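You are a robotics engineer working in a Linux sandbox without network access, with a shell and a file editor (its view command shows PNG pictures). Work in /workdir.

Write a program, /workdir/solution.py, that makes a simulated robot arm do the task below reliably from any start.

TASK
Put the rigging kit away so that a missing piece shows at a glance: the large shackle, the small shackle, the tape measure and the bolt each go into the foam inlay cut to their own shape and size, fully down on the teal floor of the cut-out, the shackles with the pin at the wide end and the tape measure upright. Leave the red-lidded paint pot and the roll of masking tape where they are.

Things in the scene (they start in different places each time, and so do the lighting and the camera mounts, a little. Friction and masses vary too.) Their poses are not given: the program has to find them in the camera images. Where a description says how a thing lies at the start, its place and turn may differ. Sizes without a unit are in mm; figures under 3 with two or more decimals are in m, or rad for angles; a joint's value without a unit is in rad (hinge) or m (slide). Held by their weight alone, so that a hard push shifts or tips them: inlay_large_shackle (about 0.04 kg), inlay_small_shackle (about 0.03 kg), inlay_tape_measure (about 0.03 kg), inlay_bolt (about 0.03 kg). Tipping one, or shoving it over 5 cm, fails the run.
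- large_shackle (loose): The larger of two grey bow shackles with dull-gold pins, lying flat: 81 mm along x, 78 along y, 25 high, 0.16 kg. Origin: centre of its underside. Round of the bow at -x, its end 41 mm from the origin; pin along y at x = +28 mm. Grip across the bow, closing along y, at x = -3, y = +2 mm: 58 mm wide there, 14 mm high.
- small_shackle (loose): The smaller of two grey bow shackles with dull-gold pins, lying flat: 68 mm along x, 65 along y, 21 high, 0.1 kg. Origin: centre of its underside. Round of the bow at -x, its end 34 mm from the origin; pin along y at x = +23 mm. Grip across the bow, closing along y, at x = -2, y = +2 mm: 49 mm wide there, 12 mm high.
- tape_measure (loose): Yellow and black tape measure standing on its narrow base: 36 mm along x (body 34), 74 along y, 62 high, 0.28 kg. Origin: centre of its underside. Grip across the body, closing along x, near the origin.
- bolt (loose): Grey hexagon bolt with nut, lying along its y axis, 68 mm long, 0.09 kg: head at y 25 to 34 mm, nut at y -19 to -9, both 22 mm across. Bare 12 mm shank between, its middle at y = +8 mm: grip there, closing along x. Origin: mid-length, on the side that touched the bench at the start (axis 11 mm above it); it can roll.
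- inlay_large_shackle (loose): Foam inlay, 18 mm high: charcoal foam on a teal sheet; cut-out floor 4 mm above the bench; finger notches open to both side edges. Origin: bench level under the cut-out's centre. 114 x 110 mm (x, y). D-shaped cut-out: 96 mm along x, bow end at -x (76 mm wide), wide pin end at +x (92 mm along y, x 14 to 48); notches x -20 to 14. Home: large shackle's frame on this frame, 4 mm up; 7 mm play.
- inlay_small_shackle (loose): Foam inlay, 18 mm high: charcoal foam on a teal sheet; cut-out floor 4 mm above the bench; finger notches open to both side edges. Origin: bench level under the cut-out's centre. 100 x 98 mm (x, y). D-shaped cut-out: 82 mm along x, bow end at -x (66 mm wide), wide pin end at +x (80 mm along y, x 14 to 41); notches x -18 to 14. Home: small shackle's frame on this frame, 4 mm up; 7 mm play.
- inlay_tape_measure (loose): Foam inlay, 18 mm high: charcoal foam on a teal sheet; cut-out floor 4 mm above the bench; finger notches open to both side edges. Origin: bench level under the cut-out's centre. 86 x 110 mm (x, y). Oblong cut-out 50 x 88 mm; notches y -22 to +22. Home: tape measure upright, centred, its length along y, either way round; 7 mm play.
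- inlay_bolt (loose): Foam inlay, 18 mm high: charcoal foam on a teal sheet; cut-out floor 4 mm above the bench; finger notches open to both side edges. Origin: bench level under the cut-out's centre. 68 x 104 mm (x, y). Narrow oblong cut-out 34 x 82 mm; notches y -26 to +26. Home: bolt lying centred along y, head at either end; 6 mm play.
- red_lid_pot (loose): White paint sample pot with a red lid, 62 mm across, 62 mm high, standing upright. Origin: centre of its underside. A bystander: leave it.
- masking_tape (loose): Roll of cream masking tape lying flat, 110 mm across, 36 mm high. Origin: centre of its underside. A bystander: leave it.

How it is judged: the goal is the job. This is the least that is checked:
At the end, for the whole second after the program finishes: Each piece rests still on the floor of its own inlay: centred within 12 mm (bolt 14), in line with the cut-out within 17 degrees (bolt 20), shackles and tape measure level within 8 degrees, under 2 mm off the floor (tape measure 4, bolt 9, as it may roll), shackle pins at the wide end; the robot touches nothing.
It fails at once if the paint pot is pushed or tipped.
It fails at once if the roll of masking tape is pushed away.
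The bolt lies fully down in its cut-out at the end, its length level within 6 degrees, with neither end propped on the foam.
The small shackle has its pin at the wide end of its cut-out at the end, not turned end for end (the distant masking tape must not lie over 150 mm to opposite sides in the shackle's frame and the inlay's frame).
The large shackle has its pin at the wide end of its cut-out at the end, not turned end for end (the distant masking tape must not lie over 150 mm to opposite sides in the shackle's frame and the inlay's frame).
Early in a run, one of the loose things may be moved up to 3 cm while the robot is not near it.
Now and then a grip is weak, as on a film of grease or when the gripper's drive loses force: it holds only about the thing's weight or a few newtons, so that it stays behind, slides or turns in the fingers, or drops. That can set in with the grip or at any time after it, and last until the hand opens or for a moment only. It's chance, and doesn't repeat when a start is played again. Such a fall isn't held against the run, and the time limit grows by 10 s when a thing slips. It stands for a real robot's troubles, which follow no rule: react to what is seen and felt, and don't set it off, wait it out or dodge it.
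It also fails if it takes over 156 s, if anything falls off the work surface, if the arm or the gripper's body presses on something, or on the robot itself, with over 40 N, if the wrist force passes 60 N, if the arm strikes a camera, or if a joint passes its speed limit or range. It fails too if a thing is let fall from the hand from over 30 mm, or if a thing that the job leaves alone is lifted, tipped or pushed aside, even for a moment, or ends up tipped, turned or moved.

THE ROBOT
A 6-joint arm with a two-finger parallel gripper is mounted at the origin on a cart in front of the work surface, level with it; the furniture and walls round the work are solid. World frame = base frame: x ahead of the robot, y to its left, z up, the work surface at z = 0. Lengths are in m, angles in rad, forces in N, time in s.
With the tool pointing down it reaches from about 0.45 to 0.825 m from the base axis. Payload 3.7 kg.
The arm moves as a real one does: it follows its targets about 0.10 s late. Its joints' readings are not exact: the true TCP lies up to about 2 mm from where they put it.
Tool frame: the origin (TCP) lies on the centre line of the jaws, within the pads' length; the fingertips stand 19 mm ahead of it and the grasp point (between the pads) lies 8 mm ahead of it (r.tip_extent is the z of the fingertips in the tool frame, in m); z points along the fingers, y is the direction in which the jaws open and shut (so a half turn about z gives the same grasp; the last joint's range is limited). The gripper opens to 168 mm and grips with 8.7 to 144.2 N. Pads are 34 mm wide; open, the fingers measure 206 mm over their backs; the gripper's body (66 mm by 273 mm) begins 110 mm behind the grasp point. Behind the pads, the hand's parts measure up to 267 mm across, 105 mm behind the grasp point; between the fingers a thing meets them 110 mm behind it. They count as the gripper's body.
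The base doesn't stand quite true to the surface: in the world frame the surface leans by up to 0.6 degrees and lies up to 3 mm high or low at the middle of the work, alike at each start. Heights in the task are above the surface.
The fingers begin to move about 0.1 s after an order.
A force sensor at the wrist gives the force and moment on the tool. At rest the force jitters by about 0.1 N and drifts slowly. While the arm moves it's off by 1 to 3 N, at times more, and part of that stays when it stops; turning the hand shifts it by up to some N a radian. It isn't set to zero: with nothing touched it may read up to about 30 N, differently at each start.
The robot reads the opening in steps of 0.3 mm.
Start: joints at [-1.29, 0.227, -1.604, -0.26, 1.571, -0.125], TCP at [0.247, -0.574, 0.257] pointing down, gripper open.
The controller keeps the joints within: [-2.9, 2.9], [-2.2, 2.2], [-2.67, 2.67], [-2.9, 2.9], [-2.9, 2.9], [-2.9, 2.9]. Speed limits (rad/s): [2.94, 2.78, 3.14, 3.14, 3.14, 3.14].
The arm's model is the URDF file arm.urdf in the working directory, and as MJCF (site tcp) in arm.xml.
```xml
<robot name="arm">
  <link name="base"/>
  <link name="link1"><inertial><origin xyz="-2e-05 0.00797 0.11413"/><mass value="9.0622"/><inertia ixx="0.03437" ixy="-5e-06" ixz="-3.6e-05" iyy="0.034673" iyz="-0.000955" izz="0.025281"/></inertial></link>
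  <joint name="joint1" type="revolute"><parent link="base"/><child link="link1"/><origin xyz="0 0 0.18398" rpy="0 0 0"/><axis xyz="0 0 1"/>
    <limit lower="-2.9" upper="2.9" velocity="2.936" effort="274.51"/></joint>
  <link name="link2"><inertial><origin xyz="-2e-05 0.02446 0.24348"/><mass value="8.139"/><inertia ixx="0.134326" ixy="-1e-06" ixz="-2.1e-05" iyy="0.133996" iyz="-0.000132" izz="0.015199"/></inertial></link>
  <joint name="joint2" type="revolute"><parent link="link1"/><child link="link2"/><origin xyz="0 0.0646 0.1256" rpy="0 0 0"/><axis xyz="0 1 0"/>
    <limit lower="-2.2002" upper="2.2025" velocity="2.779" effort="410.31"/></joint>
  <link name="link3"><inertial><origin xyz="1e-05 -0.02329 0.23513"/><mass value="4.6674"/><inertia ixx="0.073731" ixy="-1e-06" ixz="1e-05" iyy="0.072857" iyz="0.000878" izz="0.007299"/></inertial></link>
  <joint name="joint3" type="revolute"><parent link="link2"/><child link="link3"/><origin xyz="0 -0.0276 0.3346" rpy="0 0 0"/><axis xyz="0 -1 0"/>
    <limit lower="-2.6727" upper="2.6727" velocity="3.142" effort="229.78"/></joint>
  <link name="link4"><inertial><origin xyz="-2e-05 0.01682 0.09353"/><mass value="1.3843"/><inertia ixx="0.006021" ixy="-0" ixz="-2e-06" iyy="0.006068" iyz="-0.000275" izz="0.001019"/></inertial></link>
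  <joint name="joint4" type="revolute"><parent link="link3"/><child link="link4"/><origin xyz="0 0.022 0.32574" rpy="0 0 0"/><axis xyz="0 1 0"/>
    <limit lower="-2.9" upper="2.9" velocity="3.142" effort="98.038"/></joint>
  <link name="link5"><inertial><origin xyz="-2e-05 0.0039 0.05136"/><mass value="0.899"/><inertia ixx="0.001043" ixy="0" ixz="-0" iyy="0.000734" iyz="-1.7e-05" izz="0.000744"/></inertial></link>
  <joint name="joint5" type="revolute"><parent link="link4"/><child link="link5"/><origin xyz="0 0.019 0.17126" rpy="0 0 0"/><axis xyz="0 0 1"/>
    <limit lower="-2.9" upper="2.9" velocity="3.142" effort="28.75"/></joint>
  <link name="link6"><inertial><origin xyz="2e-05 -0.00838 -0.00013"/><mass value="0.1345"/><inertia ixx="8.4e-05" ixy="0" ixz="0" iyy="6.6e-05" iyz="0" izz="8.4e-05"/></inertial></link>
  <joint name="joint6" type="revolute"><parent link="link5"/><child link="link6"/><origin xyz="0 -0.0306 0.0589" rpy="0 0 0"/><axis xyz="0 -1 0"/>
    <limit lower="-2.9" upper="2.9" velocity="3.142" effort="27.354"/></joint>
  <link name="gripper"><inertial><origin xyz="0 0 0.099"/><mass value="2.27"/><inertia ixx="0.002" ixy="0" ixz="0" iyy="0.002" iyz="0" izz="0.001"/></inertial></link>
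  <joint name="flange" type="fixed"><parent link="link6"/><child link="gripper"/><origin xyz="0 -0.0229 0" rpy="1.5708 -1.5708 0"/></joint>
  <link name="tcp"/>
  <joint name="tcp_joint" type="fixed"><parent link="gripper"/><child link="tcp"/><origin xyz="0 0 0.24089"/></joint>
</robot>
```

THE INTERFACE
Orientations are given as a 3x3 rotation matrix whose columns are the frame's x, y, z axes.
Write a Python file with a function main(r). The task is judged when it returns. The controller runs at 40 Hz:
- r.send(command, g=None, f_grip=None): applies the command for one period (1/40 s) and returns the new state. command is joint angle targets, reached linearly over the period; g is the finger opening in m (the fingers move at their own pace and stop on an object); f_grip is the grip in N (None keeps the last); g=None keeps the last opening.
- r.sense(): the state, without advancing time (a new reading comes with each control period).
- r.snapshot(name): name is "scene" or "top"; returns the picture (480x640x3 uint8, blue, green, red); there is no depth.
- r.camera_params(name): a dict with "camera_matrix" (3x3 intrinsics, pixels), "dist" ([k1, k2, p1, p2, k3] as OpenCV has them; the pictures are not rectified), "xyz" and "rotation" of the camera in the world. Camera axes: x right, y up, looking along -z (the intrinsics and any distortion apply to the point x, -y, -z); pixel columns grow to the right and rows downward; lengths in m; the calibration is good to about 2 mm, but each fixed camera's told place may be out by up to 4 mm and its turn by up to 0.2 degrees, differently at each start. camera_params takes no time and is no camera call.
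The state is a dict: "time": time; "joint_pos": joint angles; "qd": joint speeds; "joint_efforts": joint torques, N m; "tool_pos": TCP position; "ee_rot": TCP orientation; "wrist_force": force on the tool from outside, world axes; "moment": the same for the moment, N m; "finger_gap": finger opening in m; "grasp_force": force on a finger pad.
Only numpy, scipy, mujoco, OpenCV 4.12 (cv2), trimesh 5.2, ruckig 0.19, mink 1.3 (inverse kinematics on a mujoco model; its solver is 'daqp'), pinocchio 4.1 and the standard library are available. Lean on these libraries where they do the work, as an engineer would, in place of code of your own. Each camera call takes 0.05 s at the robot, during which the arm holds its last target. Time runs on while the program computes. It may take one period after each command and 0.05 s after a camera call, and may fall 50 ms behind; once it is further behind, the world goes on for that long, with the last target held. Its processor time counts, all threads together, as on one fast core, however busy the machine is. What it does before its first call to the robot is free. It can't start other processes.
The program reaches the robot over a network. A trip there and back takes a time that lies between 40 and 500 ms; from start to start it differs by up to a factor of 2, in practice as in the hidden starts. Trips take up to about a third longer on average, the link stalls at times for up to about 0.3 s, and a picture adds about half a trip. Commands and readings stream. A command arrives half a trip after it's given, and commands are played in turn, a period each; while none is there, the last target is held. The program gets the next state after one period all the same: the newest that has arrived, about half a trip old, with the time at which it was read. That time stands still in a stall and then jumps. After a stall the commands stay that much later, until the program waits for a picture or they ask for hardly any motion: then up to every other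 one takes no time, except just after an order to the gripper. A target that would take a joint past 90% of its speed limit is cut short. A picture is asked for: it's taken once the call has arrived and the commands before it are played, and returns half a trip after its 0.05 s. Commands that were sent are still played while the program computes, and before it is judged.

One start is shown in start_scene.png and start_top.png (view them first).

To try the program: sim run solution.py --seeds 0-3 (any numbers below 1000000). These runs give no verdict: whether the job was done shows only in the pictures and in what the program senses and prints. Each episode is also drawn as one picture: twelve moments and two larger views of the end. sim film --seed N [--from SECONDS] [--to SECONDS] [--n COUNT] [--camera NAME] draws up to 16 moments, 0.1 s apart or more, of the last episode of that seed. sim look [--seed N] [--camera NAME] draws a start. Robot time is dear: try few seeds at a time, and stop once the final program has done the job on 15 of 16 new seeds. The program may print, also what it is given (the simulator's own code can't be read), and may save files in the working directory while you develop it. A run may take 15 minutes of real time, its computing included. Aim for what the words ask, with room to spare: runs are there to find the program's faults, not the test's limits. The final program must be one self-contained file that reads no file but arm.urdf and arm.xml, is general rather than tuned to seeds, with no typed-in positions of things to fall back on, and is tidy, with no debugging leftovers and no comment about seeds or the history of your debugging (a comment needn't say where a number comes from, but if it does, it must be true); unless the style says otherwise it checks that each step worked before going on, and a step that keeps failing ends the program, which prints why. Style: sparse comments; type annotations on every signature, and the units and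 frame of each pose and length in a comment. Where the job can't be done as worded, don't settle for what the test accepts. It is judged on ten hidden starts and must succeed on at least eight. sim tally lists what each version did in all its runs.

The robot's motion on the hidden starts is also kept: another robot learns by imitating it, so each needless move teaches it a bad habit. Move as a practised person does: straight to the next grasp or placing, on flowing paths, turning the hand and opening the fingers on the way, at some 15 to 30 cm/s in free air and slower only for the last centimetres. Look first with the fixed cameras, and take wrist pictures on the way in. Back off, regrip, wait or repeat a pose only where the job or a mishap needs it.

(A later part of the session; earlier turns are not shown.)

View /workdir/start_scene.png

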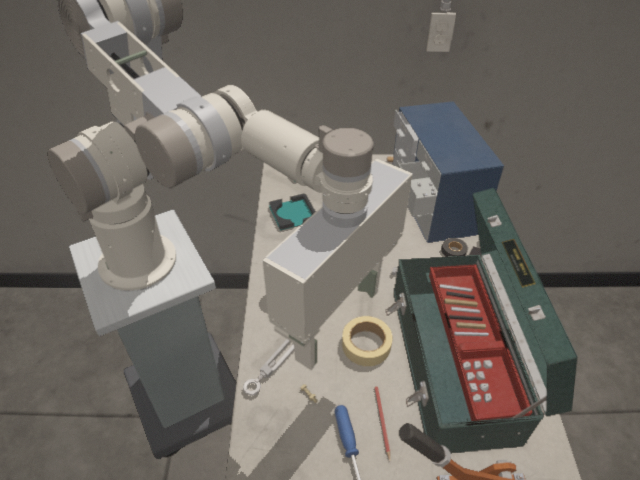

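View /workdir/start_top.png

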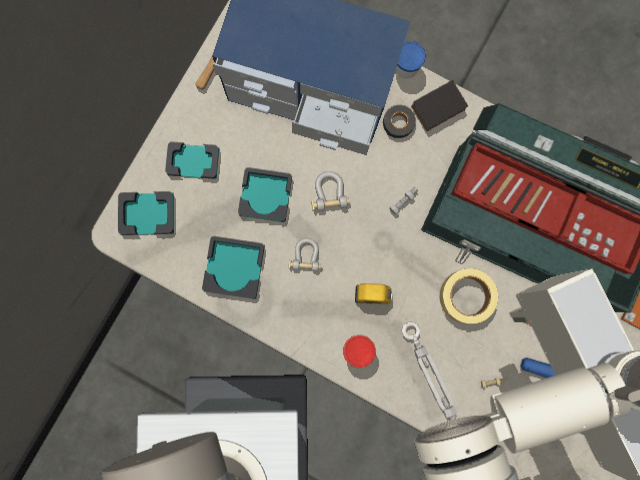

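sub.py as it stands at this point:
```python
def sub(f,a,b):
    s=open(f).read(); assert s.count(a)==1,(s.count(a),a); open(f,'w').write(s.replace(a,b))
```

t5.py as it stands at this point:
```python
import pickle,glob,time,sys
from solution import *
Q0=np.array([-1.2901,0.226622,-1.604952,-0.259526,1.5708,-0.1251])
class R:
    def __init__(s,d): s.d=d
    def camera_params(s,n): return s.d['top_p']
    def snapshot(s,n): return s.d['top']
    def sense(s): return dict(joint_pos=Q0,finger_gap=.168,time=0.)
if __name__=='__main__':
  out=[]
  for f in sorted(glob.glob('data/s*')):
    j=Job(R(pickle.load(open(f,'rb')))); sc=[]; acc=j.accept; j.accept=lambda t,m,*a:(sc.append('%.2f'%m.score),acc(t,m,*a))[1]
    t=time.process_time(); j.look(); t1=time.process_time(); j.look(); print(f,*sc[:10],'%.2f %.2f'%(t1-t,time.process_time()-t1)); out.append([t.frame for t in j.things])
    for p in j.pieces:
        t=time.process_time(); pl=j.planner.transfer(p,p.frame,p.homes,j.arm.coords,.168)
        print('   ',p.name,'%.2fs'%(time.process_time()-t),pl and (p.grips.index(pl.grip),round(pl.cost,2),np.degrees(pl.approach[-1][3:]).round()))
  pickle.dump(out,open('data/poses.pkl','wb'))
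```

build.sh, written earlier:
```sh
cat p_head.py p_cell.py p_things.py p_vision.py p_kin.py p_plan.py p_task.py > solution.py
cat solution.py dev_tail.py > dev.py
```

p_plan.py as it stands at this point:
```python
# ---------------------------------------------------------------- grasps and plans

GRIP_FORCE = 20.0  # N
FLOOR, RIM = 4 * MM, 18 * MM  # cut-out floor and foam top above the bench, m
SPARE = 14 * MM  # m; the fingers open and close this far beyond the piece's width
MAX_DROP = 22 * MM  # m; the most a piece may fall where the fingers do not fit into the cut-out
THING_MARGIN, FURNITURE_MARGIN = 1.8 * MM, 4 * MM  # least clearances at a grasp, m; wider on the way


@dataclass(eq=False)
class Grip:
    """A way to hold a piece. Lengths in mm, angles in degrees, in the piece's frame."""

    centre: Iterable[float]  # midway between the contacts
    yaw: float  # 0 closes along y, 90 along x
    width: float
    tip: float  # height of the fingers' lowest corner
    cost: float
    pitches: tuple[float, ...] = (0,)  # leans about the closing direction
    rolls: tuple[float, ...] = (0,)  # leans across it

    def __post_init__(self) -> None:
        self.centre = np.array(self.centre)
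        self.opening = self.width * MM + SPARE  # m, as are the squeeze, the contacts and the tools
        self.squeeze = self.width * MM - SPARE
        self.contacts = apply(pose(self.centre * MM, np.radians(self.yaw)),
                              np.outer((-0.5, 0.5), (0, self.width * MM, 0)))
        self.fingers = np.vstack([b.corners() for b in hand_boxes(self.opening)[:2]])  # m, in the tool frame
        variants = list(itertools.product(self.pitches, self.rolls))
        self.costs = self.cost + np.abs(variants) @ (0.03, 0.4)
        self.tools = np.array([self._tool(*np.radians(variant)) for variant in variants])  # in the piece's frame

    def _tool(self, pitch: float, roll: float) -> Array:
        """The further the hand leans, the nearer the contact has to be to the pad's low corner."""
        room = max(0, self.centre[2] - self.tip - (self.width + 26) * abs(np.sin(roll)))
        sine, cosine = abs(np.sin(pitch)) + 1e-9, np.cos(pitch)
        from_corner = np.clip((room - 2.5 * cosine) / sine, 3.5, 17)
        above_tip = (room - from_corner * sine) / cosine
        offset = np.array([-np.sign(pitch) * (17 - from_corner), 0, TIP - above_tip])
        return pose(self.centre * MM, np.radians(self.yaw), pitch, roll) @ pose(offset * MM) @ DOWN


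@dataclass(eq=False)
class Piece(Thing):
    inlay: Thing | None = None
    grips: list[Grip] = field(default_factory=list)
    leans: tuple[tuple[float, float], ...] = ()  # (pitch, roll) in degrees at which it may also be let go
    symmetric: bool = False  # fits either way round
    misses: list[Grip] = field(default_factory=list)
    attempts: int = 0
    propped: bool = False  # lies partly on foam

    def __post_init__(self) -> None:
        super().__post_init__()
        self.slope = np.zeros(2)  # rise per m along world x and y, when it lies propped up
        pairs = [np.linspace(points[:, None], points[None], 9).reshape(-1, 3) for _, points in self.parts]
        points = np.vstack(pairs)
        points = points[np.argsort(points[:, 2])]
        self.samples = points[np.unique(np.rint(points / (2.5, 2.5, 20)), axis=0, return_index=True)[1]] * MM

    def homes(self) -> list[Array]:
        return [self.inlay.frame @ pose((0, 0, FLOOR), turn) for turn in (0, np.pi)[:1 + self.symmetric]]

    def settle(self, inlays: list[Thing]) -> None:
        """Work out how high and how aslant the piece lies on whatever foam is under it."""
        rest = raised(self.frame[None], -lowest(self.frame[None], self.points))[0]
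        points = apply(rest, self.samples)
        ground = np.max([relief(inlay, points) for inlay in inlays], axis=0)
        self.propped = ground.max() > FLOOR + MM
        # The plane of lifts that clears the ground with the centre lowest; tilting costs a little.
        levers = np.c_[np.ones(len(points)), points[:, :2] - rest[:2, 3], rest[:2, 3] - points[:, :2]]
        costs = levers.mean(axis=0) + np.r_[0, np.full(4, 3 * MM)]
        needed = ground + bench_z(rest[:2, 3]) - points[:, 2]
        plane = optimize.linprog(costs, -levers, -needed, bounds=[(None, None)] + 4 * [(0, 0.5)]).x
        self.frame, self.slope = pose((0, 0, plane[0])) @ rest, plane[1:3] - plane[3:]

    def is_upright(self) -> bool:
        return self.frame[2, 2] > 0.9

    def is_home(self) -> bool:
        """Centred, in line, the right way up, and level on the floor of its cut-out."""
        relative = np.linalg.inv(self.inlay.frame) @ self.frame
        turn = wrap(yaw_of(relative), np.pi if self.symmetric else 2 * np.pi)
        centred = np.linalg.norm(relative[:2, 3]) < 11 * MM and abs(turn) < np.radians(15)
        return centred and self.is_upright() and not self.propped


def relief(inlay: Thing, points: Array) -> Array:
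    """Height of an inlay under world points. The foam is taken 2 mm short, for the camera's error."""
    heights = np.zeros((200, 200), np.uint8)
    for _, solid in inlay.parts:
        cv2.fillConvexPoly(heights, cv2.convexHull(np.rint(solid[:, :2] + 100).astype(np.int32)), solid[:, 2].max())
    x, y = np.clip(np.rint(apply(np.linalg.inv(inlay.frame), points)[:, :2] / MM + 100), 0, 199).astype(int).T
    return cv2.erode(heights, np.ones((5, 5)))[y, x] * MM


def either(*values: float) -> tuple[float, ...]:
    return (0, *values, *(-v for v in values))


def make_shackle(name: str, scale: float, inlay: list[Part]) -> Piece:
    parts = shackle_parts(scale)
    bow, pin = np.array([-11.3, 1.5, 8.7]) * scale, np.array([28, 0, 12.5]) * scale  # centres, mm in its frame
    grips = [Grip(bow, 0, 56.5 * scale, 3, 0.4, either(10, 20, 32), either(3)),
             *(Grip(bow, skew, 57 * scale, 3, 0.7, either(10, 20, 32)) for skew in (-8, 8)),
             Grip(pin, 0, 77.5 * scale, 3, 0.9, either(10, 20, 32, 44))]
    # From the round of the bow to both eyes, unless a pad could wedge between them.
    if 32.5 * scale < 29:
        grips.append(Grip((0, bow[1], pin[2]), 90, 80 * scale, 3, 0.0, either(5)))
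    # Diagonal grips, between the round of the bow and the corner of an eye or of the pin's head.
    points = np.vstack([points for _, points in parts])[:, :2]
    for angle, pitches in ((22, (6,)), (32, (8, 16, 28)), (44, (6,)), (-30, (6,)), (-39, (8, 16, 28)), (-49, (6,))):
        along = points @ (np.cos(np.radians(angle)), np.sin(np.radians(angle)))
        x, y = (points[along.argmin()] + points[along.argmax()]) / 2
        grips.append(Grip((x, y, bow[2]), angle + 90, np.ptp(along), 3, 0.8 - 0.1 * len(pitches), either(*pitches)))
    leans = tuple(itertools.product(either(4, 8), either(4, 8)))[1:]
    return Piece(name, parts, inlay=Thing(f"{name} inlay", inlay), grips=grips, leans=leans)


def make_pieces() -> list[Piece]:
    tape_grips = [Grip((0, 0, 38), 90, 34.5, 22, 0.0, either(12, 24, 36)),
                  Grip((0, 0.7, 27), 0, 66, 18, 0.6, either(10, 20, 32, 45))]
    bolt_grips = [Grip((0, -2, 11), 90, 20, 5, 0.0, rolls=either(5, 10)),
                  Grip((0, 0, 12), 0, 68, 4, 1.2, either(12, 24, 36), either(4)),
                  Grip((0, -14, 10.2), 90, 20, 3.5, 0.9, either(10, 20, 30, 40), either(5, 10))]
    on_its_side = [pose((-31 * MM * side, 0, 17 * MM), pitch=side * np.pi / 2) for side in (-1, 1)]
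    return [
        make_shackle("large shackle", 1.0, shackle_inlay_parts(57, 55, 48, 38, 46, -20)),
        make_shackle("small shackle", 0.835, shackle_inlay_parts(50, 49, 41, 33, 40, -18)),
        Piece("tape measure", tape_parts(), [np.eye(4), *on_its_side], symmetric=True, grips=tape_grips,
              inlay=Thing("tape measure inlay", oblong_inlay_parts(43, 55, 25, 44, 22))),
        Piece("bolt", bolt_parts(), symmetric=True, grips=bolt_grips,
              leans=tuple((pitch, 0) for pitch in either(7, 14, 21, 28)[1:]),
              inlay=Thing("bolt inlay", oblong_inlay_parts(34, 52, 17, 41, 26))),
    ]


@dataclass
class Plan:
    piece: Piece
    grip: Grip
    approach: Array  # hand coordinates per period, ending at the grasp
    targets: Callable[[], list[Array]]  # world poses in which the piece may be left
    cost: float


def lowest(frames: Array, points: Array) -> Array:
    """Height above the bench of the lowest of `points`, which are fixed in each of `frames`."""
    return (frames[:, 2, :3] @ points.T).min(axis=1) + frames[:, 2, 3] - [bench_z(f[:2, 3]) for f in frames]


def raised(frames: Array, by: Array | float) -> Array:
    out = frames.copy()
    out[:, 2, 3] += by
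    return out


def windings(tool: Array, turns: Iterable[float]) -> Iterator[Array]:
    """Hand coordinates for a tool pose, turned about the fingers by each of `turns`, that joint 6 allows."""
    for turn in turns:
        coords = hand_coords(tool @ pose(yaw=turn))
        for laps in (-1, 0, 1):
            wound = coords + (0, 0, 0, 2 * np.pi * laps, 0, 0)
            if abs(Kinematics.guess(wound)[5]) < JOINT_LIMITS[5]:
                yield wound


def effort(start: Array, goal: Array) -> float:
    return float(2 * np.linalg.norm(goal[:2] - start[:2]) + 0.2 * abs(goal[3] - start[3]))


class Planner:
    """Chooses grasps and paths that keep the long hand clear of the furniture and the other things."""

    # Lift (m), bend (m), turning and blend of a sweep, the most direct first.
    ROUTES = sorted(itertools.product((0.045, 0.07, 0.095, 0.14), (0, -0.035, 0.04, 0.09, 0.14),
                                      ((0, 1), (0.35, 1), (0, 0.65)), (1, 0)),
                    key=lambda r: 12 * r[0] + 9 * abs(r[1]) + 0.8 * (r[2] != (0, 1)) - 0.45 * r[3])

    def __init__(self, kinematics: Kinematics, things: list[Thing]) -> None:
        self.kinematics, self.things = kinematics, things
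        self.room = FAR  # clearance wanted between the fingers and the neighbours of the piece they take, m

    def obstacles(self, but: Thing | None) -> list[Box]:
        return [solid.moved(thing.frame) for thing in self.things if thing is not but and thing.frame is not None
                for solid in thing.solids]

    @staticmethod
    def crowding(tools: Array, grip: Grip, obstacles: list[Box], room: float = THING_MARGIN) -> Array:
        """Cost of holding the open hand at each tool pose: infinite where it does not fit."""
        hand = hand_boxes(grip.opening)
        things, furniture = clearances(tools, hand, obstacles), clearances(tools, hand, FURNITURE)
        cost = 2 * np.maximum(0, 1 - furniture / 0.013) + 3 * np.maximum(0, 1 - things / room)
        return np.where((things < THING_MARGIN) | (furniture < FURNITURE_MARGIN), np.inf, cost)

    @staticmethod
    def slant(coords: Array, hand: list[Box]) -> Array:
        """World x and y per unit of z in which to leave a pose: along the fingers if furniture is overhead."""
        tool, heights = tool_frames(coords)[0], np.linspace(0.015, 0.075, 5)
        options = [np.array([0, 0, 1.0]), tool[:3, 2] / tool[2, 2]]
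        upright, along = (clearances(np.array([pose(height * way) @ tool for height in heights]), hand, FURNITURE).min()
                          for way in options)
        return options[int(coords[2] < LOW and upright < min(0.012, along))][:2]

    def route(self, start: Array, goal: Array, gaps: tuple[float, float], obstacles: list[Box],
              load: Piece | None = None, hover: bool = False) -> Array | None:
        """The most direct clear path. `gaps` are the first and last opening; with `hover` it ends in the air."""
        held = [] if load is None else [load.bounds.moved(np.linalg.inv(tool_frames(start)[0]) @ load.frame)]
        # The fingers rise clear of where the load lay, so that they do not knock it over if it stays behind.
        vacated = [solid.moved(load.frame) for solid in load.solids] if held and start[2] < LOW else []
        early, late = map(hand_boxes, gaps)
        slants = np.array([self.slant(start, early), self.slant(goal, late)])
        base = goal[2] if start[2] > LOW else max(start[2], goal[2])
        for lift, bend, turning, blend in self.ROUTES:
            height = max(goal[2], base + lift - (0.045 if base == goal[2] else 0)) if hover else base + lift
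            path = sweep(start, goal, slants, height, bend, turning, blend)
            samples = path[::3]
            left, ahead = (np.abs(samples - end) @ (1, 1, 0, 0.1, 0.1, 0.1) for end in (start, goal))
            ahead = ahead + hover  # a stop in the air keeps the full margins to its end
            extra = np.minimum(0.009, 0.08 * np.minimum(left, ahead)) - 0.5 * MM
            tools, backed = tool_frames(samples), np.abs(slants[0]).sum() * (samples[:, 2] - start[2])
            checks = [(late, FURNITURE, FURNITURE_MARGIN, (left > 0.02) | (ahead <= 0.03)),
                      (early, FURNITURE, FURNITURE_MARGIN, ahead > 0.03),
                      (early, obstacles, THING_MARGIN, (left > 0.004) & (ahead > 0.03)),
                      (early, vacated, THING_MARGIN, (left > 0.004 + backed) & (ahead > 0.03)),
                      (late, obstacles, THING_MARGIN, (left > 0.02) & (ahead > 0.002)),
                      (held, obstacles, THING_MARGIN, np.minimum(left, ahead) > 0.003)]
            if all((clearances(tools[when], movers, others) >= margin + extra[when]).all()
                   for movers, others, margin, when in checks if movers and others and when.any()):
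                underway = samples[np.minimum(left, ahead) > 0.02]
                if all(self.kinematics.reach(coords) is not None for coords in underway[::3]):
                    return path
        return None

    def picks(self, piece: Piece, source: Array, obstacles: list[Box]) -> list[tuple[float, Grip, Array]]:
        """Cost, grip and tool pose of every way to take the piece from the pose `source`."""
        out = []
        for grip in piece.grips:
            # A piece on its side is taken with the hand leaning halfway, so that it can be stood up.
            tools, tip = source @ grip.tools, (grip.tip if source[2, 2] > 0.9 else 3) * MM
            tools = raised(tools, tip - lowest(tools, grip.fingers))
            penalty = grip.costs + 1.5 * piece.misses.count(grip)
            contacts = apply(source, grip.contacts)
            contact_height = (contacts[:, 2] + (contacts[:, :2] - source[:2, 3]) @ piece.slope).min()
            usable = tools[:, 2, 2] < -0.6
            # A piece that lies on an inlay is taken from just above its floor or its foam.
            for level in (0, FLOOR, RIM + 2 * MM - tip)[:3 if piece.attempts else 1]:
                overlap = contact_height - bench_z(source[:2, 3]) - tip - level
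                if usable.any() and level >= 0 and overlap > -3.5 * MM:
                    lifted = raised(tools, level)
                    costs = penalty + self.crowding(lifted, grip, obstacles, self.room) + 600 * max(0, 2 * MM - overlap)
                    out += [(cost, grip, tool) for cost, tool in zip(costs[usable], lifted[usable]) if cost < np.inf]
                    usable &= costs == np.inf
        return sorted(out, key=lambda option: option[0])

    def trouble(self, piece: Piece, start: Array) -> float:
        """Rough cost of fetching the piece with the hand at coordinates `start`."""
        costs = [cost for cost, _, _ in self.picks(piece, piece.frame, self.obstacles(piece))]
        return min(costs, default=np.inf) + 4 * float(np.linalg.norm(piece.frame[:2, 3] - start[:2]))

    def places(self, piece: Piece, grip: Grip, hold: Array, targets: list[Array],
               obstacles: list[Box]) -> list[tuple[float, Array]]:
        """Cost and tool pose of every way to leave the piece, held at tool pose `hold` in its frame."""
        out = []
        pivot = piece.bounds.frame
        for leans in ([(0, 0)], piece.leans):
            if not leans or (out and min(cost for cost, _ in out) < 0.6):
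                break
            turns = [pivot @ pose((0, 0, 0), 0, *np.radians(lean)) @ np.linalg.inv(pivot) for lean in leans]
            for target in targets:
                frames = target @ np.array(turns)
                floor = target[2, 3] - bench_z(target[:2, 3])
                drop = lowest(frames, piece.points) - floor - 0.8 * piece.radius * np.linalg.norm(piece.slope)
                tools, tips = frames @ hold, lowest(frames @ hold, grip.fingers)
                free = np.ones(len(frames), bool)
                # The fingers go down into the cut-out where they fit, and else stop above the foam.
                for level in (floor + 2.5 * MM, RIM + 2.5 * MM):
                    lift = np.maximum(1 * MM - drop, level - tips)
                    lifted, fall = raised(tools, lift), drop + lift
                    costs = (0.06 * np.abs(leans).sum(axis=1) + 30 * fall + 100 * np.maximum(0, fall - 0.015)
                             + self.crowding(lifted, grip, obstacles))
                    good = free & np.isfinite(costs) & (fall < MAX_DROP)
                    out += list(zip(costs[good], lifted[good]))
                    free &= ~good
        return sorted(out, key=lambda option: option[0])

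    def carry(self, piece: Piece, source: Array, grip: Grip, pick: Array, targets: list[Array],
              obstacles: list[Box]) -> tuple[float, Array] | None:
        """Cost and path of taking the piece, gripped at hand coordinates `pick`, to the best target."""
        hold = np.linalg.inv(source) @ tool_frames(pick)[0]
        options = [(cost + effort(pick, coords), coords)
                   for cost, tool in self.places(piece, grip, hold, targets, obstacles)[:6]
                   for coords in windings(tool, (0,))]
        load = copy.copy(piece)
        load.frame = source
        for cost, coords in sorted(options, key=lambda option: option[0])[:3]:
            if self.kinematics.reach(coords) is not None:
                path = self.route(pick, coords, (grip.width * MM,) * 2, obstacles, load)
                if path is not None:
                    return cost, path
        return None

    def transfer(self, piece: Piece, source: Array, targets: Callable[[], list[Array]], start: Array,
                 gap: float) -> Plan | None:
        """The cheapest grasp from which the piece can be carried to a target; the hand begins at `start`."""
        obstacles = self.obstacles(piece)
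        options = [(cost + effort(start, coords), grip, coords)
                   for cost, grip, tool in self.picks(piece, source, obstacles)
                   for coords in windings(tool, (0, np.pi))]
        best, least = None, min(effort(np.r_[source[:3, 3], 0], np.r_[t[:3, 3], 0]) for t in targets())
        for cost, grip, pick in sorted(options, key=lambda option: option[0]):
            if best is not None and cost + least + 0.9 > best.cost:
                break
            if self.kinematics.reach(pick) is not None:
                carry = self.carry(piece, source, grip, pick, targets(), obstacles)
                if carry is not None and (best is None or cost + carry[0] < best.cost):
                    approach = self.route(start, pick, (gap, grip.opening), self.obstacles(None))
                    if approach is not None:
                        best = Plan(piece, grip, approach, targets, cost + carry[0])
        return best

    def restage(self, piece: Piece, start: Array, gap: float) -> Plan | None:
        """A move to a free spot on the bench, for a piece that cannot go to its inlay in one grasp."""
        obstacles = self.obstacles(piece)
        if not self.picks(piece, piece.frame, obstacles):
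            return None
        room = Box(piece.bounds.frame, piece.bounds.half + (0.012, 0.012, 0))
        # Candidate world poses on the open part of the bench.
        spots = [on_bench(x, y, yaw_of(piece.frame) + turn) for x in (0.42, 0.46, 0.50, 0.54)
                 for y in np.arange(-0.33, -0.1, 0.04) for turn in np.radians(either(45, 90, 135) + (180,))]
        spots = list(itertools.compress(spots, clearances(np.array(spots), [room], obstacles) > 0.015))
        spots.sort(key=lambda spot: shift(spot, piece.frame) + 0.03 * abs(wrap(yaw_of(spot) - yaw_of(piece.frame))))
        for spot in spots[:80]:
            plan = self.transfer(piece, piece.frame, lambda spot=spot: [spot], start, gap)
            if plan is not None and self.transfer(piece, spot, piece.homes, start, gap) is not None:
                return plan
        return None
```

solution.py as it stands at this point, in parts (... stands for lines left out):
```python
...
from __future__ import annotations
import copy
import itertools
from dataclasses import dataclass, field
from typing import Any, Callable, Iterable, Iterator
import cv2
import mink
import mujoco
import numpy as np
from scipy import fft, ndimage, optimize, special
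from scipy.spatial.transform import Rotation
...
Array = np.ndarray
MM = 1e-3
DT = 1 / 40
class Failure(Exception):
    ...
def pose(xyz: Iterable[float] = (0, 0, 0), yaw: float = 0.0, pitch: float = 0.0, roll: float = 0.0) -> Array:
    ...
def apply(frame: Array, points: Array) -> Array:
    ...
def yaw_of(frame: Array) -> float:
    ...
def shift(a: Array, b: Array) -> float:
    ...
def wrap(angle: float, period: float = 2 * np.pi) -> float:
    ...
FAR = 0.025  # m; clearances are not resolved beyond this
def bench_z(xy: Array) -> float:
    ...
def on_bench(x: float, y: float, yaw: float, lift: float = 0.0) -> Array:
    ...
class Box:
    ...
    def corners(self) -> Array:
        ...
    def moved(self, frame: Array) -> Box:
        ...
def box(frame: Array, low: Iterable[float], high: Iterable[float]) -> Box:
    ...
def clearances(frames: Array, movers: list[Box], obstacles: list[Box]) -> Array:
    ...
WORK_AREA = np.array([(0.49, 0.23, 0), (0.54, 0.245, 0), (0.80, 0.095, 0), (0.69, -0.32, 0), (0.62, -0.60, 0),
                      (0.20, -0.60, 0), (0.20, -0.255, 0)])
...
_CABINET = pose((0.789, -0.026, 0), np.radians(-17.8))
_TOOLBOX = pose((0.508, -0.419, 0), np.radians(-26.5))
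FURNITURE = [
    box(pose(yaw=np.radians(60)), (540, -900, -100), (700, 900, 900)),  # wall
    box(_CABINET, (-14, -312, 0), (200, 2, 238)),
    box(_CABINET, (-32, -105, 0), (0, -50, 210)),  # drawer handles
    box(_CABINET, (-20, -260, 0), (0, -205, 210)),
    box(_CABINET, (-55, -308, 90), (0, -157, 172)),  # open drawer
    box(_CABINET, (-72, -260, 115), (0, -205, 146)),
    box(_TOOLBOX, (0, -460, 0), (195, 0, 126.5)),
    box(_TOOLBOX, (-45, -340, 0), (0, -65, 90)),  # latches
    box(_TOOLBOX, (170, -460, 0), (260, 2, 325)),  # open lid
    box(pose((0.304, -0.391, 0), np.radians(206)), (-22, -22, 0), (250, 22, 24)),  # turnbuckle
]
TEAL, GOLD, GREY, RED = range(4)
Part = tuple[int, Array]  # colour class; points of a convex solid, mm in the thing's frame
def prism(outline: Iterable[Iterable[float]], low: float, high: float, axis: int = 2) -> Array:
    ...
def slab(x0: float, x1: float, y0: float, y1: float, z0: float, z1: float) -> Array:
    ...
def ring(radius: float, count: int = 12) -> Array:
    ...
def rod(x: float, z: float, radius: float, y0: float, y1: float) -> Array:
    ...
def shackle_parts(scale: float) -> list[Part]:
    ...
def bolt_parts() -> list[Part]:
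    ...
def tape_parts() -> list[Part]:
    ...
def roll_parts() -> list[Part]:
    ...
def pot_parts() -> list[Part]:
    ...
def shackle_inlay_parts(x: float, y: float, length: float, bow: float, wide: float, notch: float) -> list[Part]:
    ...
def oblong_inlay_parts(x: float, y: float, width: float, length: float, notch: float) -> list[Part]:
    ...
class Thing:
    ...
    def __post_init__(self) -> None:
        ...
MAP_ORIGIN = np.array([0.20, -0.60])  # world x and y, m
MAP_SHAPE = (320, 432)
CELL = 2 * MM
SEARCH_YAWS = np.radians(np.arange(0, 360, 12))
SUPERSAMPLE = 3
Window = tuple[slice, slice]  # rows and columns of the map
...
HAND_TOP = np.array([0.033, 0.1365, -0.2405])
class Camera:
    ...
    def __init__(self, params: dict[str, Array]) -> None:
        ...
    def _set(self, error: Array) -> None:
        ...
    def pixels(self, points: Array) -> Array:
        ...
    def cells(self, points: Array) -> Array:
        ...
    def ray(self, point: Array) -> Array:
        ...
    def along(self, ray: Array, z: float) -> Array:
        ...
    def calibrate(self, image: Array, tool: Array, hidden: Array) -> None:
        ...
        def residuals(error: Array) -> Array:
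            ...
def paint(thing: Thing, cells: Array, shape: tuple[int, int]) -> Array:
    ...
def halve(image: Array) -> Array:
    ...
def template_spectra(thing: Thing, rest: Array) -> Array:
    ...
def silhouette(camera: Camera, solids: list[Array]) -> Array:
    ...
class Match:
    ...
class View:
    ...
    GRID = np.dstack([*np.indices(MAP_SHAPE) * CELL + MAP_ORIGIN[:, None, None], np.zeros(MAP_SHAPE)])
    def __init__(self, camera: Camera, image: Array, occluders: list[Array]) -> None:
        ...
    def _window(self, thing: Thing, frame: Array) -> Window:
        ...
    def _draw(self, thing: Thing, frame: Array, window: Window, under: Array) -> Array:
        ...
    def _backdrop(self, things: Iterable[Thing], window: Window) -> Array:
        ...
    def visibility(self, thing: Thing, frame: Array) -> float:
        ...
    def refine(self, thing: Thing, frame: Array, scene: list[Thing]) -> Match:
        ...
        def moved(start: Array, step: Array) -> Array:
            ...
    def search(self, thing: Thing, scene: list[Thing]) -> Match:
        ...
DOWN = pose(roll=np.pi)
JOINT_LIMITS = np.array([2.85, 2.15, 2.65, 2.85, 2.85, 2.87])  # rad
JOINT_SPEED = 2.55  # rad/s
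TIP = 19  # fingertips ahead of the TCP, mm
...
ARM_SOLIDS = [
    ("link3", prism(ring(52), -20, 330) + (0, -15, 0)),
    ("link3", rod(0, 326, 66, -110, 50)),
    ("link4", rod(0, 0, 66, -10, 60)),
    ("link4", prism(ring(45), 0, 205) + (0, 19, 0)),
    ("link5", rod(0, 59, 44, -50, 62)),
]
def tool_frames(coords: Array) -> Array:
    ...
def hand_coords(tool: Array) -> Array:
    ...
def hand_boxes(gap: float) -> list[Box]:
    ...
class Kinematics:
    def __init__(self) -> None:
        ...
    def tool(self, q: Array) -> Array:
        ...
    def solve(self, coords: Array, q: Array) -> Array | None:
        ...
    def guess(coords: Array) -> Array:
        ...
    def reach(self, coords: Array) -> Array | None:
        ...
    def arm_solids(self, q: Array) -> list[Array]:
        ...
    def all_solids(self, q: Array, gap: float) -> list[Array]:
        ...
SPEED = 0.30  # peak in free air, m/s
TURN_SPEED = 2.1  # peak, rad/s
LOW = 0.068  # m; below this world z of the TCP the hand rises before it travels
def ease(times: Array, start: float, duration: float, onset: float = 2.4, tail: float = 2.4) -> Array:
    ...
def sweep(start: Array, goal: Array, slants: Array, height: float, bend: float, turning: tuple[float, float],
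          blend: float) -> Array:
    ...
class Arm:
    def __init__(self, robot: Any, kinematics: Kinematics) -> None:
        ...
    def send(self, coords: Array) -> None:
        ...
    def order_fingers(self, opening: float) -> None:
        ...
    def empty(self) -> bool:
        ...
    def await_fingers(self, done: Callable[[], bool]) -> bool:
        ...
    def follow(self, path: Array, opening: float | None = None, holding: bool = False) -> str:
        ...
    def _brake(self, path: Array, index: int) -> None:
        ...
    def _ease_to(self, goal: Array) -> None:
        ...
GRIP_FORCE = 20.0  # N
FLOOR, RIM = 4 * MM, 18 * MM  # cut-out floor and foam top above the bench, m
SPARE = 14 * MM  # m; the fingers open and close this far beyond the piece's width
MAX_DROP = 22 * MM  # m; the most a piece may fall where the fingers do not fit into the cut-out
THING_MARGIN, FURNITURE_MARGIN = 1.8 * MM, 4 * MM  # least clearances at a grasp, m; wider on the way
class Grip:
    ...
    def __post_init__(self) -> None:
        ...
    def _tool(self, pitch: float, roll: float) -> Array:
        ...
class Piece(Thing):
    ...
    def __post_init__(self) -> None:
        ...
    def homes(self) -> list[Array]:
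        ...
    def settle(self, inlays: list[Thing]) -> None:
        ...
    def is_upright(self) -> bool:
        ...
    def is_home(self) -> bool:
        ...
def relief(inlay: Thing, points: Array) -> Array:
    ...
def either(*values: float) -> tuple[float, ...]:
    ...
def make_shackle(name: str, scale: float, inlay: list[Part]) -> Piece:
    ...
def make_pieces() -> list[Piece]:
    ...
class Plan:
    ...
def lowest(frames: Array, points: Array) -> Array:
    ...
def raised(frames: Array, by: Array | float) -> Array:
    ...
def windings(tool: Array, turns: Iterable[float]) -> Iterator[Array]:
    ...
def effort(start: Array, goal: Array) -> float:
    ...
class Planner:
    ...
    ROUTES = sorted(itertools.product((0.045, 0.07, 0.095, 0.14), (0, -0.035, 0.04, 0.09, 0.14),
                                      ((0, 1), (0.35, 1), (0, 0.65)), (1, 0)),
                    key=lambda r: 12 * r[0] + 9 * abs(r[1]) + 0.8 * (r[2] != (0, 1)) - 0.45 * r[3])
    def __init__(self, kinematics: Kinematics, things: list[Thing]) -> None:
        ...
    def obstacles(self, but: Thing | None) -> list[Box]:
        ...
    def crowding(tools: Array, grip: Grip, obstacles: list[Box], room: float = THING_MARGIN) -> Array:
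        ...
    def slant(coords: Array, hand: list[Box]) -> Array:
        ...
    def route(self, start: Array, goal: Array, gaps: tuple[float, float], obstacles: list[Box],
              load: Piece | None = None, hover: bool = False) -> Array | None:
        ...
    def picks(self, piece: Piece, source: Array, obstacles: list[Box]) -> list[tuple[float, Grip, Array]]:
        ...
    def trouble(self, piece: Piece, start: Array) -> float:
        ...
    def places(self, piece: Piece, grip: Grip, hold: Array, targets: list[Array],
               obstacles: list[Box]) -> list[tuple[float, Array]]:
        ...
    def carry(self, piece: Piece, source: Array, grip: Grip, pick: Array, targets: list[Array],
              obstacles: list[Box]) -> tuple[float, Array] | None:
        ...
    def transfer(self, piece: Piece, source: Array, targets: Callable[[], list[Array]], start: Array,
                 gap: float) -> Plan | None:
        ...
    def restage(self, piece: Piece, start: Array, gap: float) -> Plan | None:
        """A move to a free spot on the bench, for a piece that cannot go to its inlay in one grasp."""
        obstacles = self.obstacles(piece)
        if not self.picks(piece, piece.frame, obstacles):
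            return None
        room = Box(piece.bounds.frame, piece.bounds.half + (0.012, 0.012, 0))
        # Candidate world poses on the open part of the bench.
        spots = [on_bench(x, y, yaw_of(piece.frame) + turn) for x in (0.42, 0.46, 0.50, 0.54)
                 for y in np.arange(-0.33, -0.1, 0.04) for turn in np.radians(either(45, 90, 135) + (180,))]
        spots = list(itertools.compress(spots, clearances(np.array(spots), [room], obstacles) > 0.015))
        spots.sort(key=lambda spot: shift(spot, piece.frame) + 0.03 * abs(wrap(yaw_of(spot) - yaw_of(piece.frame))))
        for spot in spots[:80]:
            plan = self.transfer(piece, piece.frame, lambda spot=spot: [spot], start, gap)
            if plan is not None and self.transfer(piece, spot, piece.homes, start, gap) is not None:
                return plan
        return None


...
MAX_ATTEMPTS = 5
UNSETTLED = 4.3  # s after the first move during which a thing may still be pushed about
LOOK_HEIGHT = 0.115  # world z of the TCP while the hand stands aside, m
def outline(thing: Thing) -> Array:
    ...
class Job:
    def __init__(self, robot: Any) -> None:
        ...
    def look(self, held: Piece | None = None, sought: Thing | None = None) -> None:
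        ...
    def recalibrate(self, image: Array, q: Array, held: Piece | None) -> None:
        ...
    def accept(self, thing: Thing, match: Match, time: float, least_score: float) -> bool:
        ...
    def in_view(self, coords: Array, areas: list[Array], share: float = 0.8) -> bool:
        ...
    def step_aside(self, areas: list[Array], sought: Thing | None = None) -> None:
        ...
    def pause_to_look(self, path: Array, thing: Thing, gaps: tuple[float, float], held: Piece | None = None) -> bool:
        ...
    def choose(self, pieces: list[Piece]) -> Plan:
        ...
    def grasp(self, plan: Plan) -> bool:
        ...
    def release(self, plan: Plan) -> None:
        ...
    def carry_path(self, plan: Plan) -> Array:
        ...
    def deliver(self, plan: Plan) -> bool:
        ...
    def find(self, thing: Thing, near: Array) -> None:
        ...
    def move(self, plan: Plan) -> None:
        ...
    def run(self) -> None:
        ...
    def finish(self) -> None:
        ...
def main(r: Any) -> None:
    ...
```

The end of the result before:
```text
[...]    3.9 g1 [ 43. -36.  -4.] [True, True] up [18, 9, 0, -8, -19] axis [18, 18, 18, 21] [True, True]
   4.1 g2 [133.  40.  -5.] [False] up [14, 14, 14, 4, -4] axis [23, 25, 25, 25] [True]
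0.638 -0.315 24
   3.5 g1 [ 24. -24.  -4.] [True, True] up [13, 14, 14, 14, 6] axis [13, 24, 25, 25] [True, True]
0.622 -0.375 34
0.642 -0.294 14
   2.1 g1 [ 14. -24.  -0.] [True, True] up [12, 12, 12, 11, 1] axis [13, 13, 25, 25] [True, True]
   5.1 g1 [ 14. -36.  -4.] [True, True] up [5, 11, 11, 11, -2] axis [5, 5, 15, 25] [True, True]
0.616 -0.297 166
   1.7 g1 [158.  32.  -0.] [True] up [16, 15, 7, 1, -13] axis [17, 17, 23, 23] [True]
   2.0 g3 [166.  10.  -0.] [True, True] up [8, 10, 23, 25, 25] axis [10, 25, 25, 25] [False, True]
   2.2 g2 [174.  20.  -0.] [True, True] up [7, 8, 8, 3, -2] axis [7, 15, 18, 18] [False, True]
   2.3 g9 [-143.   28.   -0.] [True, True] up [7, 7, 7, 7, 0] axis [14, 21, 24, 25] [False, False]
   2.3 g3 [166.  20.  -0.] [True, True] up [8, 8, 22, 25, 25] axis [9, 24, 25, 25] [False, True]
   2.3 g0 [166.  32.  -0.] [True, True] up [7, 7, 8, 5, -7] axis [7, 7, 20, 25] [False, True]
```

```bash
cd /workdir && export OMP_NUM_THREADS=1; for i in 0 1 2; do python t18.py $i > data/o$i.txt & done; wait; cat data/o0.txt; grep -hv restage\  data/o[12].txt
```

```text
looks/501.png restage large shackle [ 0.57  -0.196] 158 [0.691 0.065] -5 0.59
looks/536.png restage large shackle [ 0.616 -0.244] -150 [0.67  0.069] 8 0.65
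looks/539.png restage large shackle [ 0.535 -0.219] 153 [0.69 0.07] -3 0.54
looks/552.png restage small shackle [ 0.614 -0.322] 145 [ 0.64  -0.093] 0 0.22
looks/552.png the hand has no room to move the bolt [(array([ 0.628, -0.209]), 31, array([0.667, 0.079]), 0, 2)] 0.5
looks/556.png restage large shackle [ 0.597 -0.198] 160 [ 0.612 -0.067] -10 0.23
looks/568.png restage tape measure [ 0.515 -0.309] 47 [ 0.642 -0.075] 7 0.1
looks/572.png restage large shackle [ 0.626 -0.303] 164 [ 0.68  -0.063] -8 0.45
looks/581.png restage large shackle [ 0.607 -0.291] 161 [ 0.648 -0.082] 5 0.66
looks/582.png restage small shackle [ 0.6   -0.309] 167 [ 0.644 -0.068] 8 0.43
[('fail', 1), ('n', 100), ('restage', 9)] [0.05 0.24 0.59]
looks/552.png the hand has no room to move the bolt [(array([ 0.628, -0.209]), 31, array([0.667, 0.079]), 0, 2)] 0.5
[('fail', 1), ('n', 93), ('restage', 6)] [0.05 0.25 0.69]
looks/552.png the hand has no room to move the bolt [(array([ 0.628, -0.209]), 31, array([0.667, 0.079]), 0, 2)] 0.6
[('fail', 1), ('n', 99), ('restage', 8)] [0.05 0.25 0.61]
```

```bash
cd /workdir && export OMP_NUM_THREADS=1; python - <<'E'
from sub import sub
sub('p_plan.py','''        if not self.picks(piece, piece.frame, obstacles):
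            return None
''','''        approaches = (self.route(start, pick, (gap, grip.opening), self.obstacles(None))
                      for _, grip, tool in self.picks(piece, piece.frame, obstacles)
                      for pick in windings(tool, (0, np.pi)) if self.kinematics.reach(pick) is not None)
        if all(approach is None for approach in approaches):
            return None
''')
E
sh build.sh; awk 'length>120{print FILENAME": "FNR": "length}' solution.py; sim run dev.py --seeds 113,500,537,540 | grep -v drawn | cut -c1-200
```

```text
seed 113: ran (30.32 s, 1.81 s of it while the program computed)
  peaks (forces smoothed over 0.04 s; joint_speed as a share of its limit): {'wrist_N': 7.71, 'joint_speed': 0.75}
  printed:
    3.0 tape measure grip 0 at [ 0.389 -0.18 ] [-33.   0.   0.]  gyaw 90
      look 4.5  [bolt moved [15.7 18. ]]
          gap [34.8 34.8]/34.5 mintip 22.6 endtip 27.4 F 8 lean [ 0. -0.]
    7.7 large shackle grip 5 at [ 0.464 -0.351] [-65.   0.  -0.]  gyaw 122
      look 10.2  [tape measure moved [0.9 0.1]]
          gap [86.9 86.9]/89.5 mintip 3.3 endtip 21.0 F 5 lean [ 0. -0.]
    15.0 small shackle grip 4 at [ 0.578 -0.38 ] [57.  0.  0.] RESTAGE gyaw 90
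      look 18.7  [large shackle moved [1.2 0.3]]
          gap [66. 66.]/66.8 mintip 3.4 endtip 4.5 F 4 lean [ 0. -0.]
      look 22.4  [small shackle moved [ 0.8 -0.9]]
    22.9 small shackle grip 6 at [ 0.541 -0.331] [ 88. -16.   0.]  gyaw 122
          gap [70.9 70.9]/74.7 mintip 3.2 endtip 20.9 F 4 lean [-16.  -0.]
    STOPPED the hand has no room to move the bolt
       large [1.3 0.4] 1.2   small [-0.1 -0.1] 0.0   tape  [1.2 0.1] -0.0   bolt [  37.6 -383.8] 8.9  id 0.34428
seed 500: ran (40.02 s, 2.01 s of it while the program computed)
  peaks (forces smoothed over 0.04 s; joint_speed as a share of its limit): {'wrist_N': 6.67, 'joint_speed': 0.8}
  printed:
      look 2.3  [large shackle inlay moved [-14.3  24.7]]
    2.8 tape measure grip 0 at [ 0.388 -0.311] [-74.   0.   0.]  gyaw 90
      follow lost 5.85 [ 0.411 -0.217  0.117 -1.432  0.     0.   ]
    the tape measure slipped out of the fingers
      look 6.5  [tape measure moved [2.7 2.9]]
          gap [34.8 33.9]/34.5 mintip 22.2 endtip 94.9 F 7 lean [0. 0.]
    7.0 tape measure grip 0 at [ 0.39  -0.308] [-74.   0.   0.]  gyaw 90
          gap [34.8 34.8]/34.5 mintip 22.5 endtip 27.8 F 6 lean [ 0. -0.]
    12.7 small shackle grip 4 at [ 0.425 -0.127] [-89.   0.  -0.]  gyaw 90
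      look 14.7  [tape measure moved [2.3 2.2]]
          gap [66. 66.]/66.8 mintip 3.4 endtip 21.3 F 7 lean [ 0. -0.]
    19.4 large shackle grip 8 at [ 0.483 -0.211] [3. 0. 0.]  gyaw 51
      look 22.9  [small shackle moved [0.7 4.4]]
          gap [91.9 91.9]/93.6 mintip 3.4 endtip 21.0 F 6 lean [ 0. -0.]
    27.5 bolt grip 2 at [ 0.617 -0.32 ] [ 78. -10.  -0.]  gyaw 90
      look 32.8  [large shackle moved [0.1 0.9]]
          gap [18.5 18.5]/20.0 mintip 3.8 endtip 21.0 F 4 lean [-10.  -0.]
      look 38.2  [bolt moved [-4.8  1.4]]
    DONE 38.6
       large [0.3 0.7] -2.6   small [0.4 4.9] -1.1   tape  [-2.2 -3.6] 0.3   bolt [-4.9  1. ] 0.5  id 0.34372
seed 537: ran (36.07 s, 1.32 s of it while the program computed)
  peaks (forces smoothed over 0.04 s; joint_speed as a share of its limit): {'wrist_N': 6.66, 'joint_speed': 0.78}
  printed:
    2.6 tape measure grip 0 at [ 0.501 -0.308] [-56.   0.   0.]  gyaw 90
      look 4.2  [tape measure inlay moved [  8.2 -28.5]]
          gap [34.8 34.5]/34.5 mintip 22.5 endtip 28.0 F 8 lean [ 0. -0.]
    8.8 large shackle grip 8 at [ 0.415 -0.176] [19.  0.  0.]  gyaw 51
      look 11.9  [tape measure moved [0.3 3.5]]
          gap [91.9 91.9]/93.6 mintip 3.4 endtip 21.1 F 6 lean [ 0. -0.]
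    16.0 small shackle grip 6 at [ 0.446 -0.386] [-69.   0.  -0.]  gyaw 122
      look 20.0  [large shackle moved [0.1 1.4]]
          gap [71.8 71.8]/74.7 mintip 3.3 endtip 20.9 F 4 lean [ 0. -0.]
    24.5 bolt grip 1 at [ 0.608 -0.273] [-144.   24.    0.]  gyaw 0
      look 29.3  [small shackle moved [1.4 1.4]]
          gap [68.2 67.9]/68.0 mintip 4.5 endtip 21.0 F 5 lean [24.  0.]
      look 34.4  [bolt moved [-2.8  3.4]]
    DONE 34.7
       large [-0.1  1.5] -1.1   small [1.2 1.6] -0.6   tape  [ 0.8 -4.3] 1.0   bolt [-3.   3.7] 0.6  id 0.30914
seed 540: ran (36.35 s, 2.48 s of it while the program computed)
  peaks (forces smoothed over 0.04 s; joint_speed as a share of its limit): {'wrist_N': 9.08, 'joint_speed': 0.77}
  printed:
      look 2.9  [tape measure moved [ 3.2 25.3]]
    3.3 large shackle grip 8 at [ 0.391 -0.317] [-121.    0.    0.]  gyaw 51
          gap [91.9 91.9]/93.6 mintip 3.3 endtip 21.2 F 5 lean [ 0. -0.]
    9.8 tape measure grip 1 at [ 0.394 -0.165] [19.  0. -0.]  gyaw 0
      look 11.7  [large shackle moved [-0.   0.2]]
          gap [66.2 66.2]/66.0 mintip 18.6 endtip 23.8 F 10 lean [ 0. -0.]
    15.2 small shackle grip 10 at [ 0.588 -0.319] [57. -6.  0.]  gyaw 41
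      look 17.7  [tape measure moved [-0.4  0.6]]
          gap [74.8 74.8]/77.5 mintip 3.3 endtip 20.9 F 4 lean [-6. -0.]
    23.1 bolt grip 2 at [ 0.624 -0.233] [128.  40.   5.]  gyaw 90
      look 27.8  [small shackle moved [-1.4  0.6]]
          gap [18.2 18.2]/20.0 mintip 3.9 endtip 21.0 F 4 lean [39. 23.]
      look 34.6  [bolt moved [-3.4  5.6]]
    DONE 35.0
       large [-0.5  0.6] -2.3   small [-1.6  0.7] -2.7   tape  [ 0.4 -0.7] 0.2   bolt [ 1.4 -5.5] 8.9  id 0.33960
4 run
```

```bash
cd /workdir && cat > t22.py <<'E'
from t5 import *
j=Job(R(pickle.load(open(sorted(glob.glob('data/s*'))[0],'rb')))); p=j.pieces[3]
for x,y,a in [(.658,-.276,14),(.628,-.209,31),(.622,-.375,34)]:
  p.frame=on_bench(x,y,np.radians(a)); out=[]
  for c,yaw,w in (((0,0,12),0,68),((0,0,12),10,68),((0,0,12),-10,68),((0,-14,10.2),90,20),((0,29.5,10.2),90,20)):
    for pitch in range(-54,55,6):
      for roll in ((0,4,-4,7,-7) if w>30 else (0,5,-5,10,-10,15,-15,20,-20)):
        g=Grip(c,yaw,w,4,1.2,(pitch,),(roll,)); t=p.frame@g.tools; t=raised(t,.004-lowest(t,g.fingers))
        cl=clearances(t,hand_boxes(g.opening),FURNITURE)[0]
        if cl>-.004 and any(j.kinematics.reach(w) is not None for w in windings(t[0],(0,np.pi))): out.append((round(cl*1e3),c[1],yaw,pitch,roll))
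  print(x,y,a,sorted(out)[::-1][:25])
E
OMP_NUM_THREADS=1 python t22.py
```

```text
0.658 -0.276 14 [(-1, 0, -10, -30, 0), (-1, 0, -10, -36, 0), (-1, 0, -10, -36, -7), (-3, 0, -10, -30, -7), (-3, 0, -10, -36, -4)]
0.628 -0.209 31 [(25, 29.5, 90, 42, 0), (25, 29.5, 90, 36, -5), (25, 29.5, 90, 36, -10), (25, 29.5, 90, 30, -10), (25, 29.5, 90, 30, -15), (25, 29.5, 90, 30, -20), (25, 29.5, 90, 24, -10), (25, 29.5, 90, 24, -15), (25, 29.5, 90, 24, -20), (25, 0, 0, -48, -7), (25, 0, -10, -42, -4), (25, 0, -10, -42, -7), (24, 29.5, 90, 36, 0), (24, 29.5, 90, 30, -5), (24, 0, -10, -42, 0), (22, 29.5, 90, 18, -20), (22, 0, 0, -48, -4), (21, 0, -10, -36, -7), (20, 29.5, 90, 42, 5), (20, 0, 0, -48, 0), (20, 0, -10, -42, 4), (19, 29.5, 90, 18, -15), (19, 0, 0, -42, -7), (18, 0, -10, -36, -4), (18, 0, -10, -42, 7)]
0.622 -0.375 34 [(18, 0, 10, 6, -7), (17, 0, 10, 0, -7), (15, 0, 10, 6, 0), (15, 0, 10, 6, -4), (14, 0, 10, 0, -4), (12, 0, 10, 0, 0), (11, 0, 10, 12, 7), (11, 0, 10, 12, 4), (11, 0, 10, 12, -4), (11, 0, 10, 12, -7), (10, 0, 10, -6, -7), (7, 0, 10, 6, 4), (6, 29.5, 90, 30, -20), (6, 0, 10, 0, 4), (5, 0, 10, 6, 7), (4, 0, 10, -6, -4), (4, 0, 0, 12, -7), (3, 0, 0, 12, -4), (3, 0, 0, 6, 0), (3, 0, -10, 6, -7), (3, 0, -10, 0, -7), (3, 0, -10, -6, -7), (3, 0, -10, -12, -7), (1, 0, 10, 0, 7), (1, 0, 0, 6, -7)]
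```

```bash
cd /workdir && export OMP_NUM_THREADS=1; python - <<'E'
from sub import sub
sub('p_plan.py',"either(12, 24, 36), either(4)),","either(12, 24, 36, 47), either(4)),")
E
sh build.sh; python t18.py 0 | grep -v restage\ ; python t18.py 3 | grep -v restage\ ; sim run dev.py --seeds 552 | grep -v drawn | cut -c1-200; cat build.sh;  sim run exp_askew.py --seeds 12 | grep -v drawn | cut -c1-200
```

```text
[('n', 100), ('restage', 10)] [0.05 0.23 0.58]
looks/529.png the hand has no room to move the large shackle [(array([ 0.445, -0.402]), 150, array([0.534, 0.104]), -5, 0)] 0.0
looks/537.png the hand has no room to move the small shackle [(array([ 0.433, -0.408]), 169, array([ 0.529, -0.103]), -1, 0)] 0.0
looks/566.png the hand has no room to move the tape measure [(array([ 0.382, -0.313]), 50, array([ 0.677, -0.097]), 7, 16)] 5.8
looks/575.png the hand has no room to move the bolt [(array([ 0.424, -0.44 ]), 27, array([ 0.485, -0.022]), 9, 1)] 10.3
[('fail', 4), ('n', 98), ('restage', 9)] [0.05 0.22 0.56]
seed 552: ran (47.37 s, 2.84 s of it while the program computed)
  peaks (forces smoothed over 0.04 s; joint_speed as a share of its limit): {'wrist_N': 10.86, 'joint_speed': 0.71}
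  printed:
    2.7 tape measure grip 0 at [ 0.388 -0.313] [-72.   0.   0.]  gyaw 90
      look 4.2  [large shackle inlay moved [18. 10.]]
          gap [34.8 34.8]/34.5 mintip 22.4 endtip 27.7 F 7 lean [ 0. -0.]
    8.9 large shackle grip 8 at [ 0.438 -0.155] [-123.    0.   -0.]  gyaw 51
      look 11.6  [tape measure moved [0.4 1.8]]
      follow lost 13.025 [ 0.437 -0.137  0.085 -1.884  0.    -0.   ]
    the large shackle slipped out of the fingers
      look 13.7  [large shackle moved [ 3.1 -3.1]]
          gap [91.9 91.9]/93.6 mintip 3.1 endtip 66.2 F 7 lean [0. 0.]
    14.3 large shackle grip 8 at [ 0.441 -0.158] [-125.    0.   -0.]  gyaw 51
          gap [91.9 91.9]/93.6 mintip 3.3 endtip 21.0 F 5 lean [ 0. -0.]
    20.9 small shackle grip 4 at [ 0.611 -0.321] [55. -5. -0.] RESTAGE gyaw 90
      look 24.4  [large shackle moved [-0.4  0.7]]
          gap [65.4 65.4]/66.8 mintip 3.4 endtip 4.5 F 6 lean [-5. -0.]
    27.2 bolt grip 1 at [ 0.626 -0.21 ] [ 31. -36.  -4.]  gyaw 0
      look 29.4  ?small shackle
      look 32.5  [small shackle moved [ 1.  -1.1]]
          gap [67.1 67.1]/68.0 mintip 4.0 endtip 21.2 F 5 lean [-36.  -4.]
    33.2 small shackle grip 6 at [ 0.541 -0.331] [ 87. -16.  -0.]  gyaw 122
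      look 36.8  [bolt moved [ 4.4 -3.9]]
      follow lost 37.9167 [ 0.536 -0.331  0.065  1.496 -0.28  -0.   ]
    the small shackle slipped out of the fingers
      look 38.9  [small shackle moved [ 3.4 37.7]]
          gap [70.9 70.9]/74.7 mintip 2.9 endtip 47.4 F 13 lean [0. 0.]
    39.5 small shackle grip 7 at [ 0.544 -0.293] [29.  0.  0.]  gyaw 134
          gap [70.7 70.7]/73.4 mintip 3.3 endtip 21.1 F 4 lean [-3.  3.]
      look 45.4  [small shackle moved [-0.   7.2]]
    DONE 45.9
       large [-0.1  0.7] -2.2   small [0.2 7.5] -1.9   tape  [1.6 3.2] -0.6   bolt [ 4.6 -3.9] -0.3  id 0.33641
1 run
cat p_head.py p_cell.py p_things.py p_vision.py p_kin.py p_plan.py p_task.py > solution.py
cat solution.py dev_tail.py > dev.py
for m in tape askew; do (cat dev.py; sed s/@MODE@/$m/ exp_tail.py) > exp_$m.py; done
seed 12: ran (40.15 s, 2.45 s of it while the program computed)
  peaks (forces smoothed over 0.04 s; joint_speed as a share of its limit): {'wrist_N': 6.55, 'joint_speed': 0.61}
  printed:
      look 4.6  [small shackle inlay moved [19.9  8.5]]
    5.0 small shackle grip 5 at [ 0.397 -0.407] [-69.  -6.  -0.] RESTAGE gyaw 112
          gap [70.9 70.9]/74.3 mintip 3.4 endtip 20.8 F 4 lean [-10. -11.]
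      look 13.4  [small shackle moved [-15.1   4. ]]
    left small shackle [0.005 0.004] True [ 0. -0.] 0.0051
    14.8 large shackle grip 1 at [ 0.612 -0.269] [-160.   20.   -0.] RESTAGE gyaw -8
          gap [56.3 56.3]/57.0 mintip 3.4 endtip 22.6 F 5 lean [20. -0.]
      look 26.0  [large shackle moved [6.2 2.4]]
    left large shackle [-0.004 -0.012] False [-0.02 -0.22] 0.0096
    26.5 bolt grip 1 at [ 0.442 -0.234] [ 7.  0. -0.]  gyaw 0
          gap [68.2 67.9]/68.0 mintip 4.3 endtip 21.1 F 6 lean [ 0. -0.]
    32.0 tape measure grip 1 at [ 0.52  -0.302] [ 4.  0. -0.]  gyaw 0
      look 35.1  [bolt moved [ 4.7 -1.6]]
          gap [66.2 66.2]/66.0 mintip 18.5 endtip 23.6 F 7 lean [ 0. -0.]
    STOPPED the hand has no room to move the large shackle
       large [ -4.2 -11.8] -17.3   small [4.9 3.9] 0.9   tape  [ 0. -0.] 0.0   bolt [ 4.9 -1.5] 0.9  id 0.31682
1 run
```

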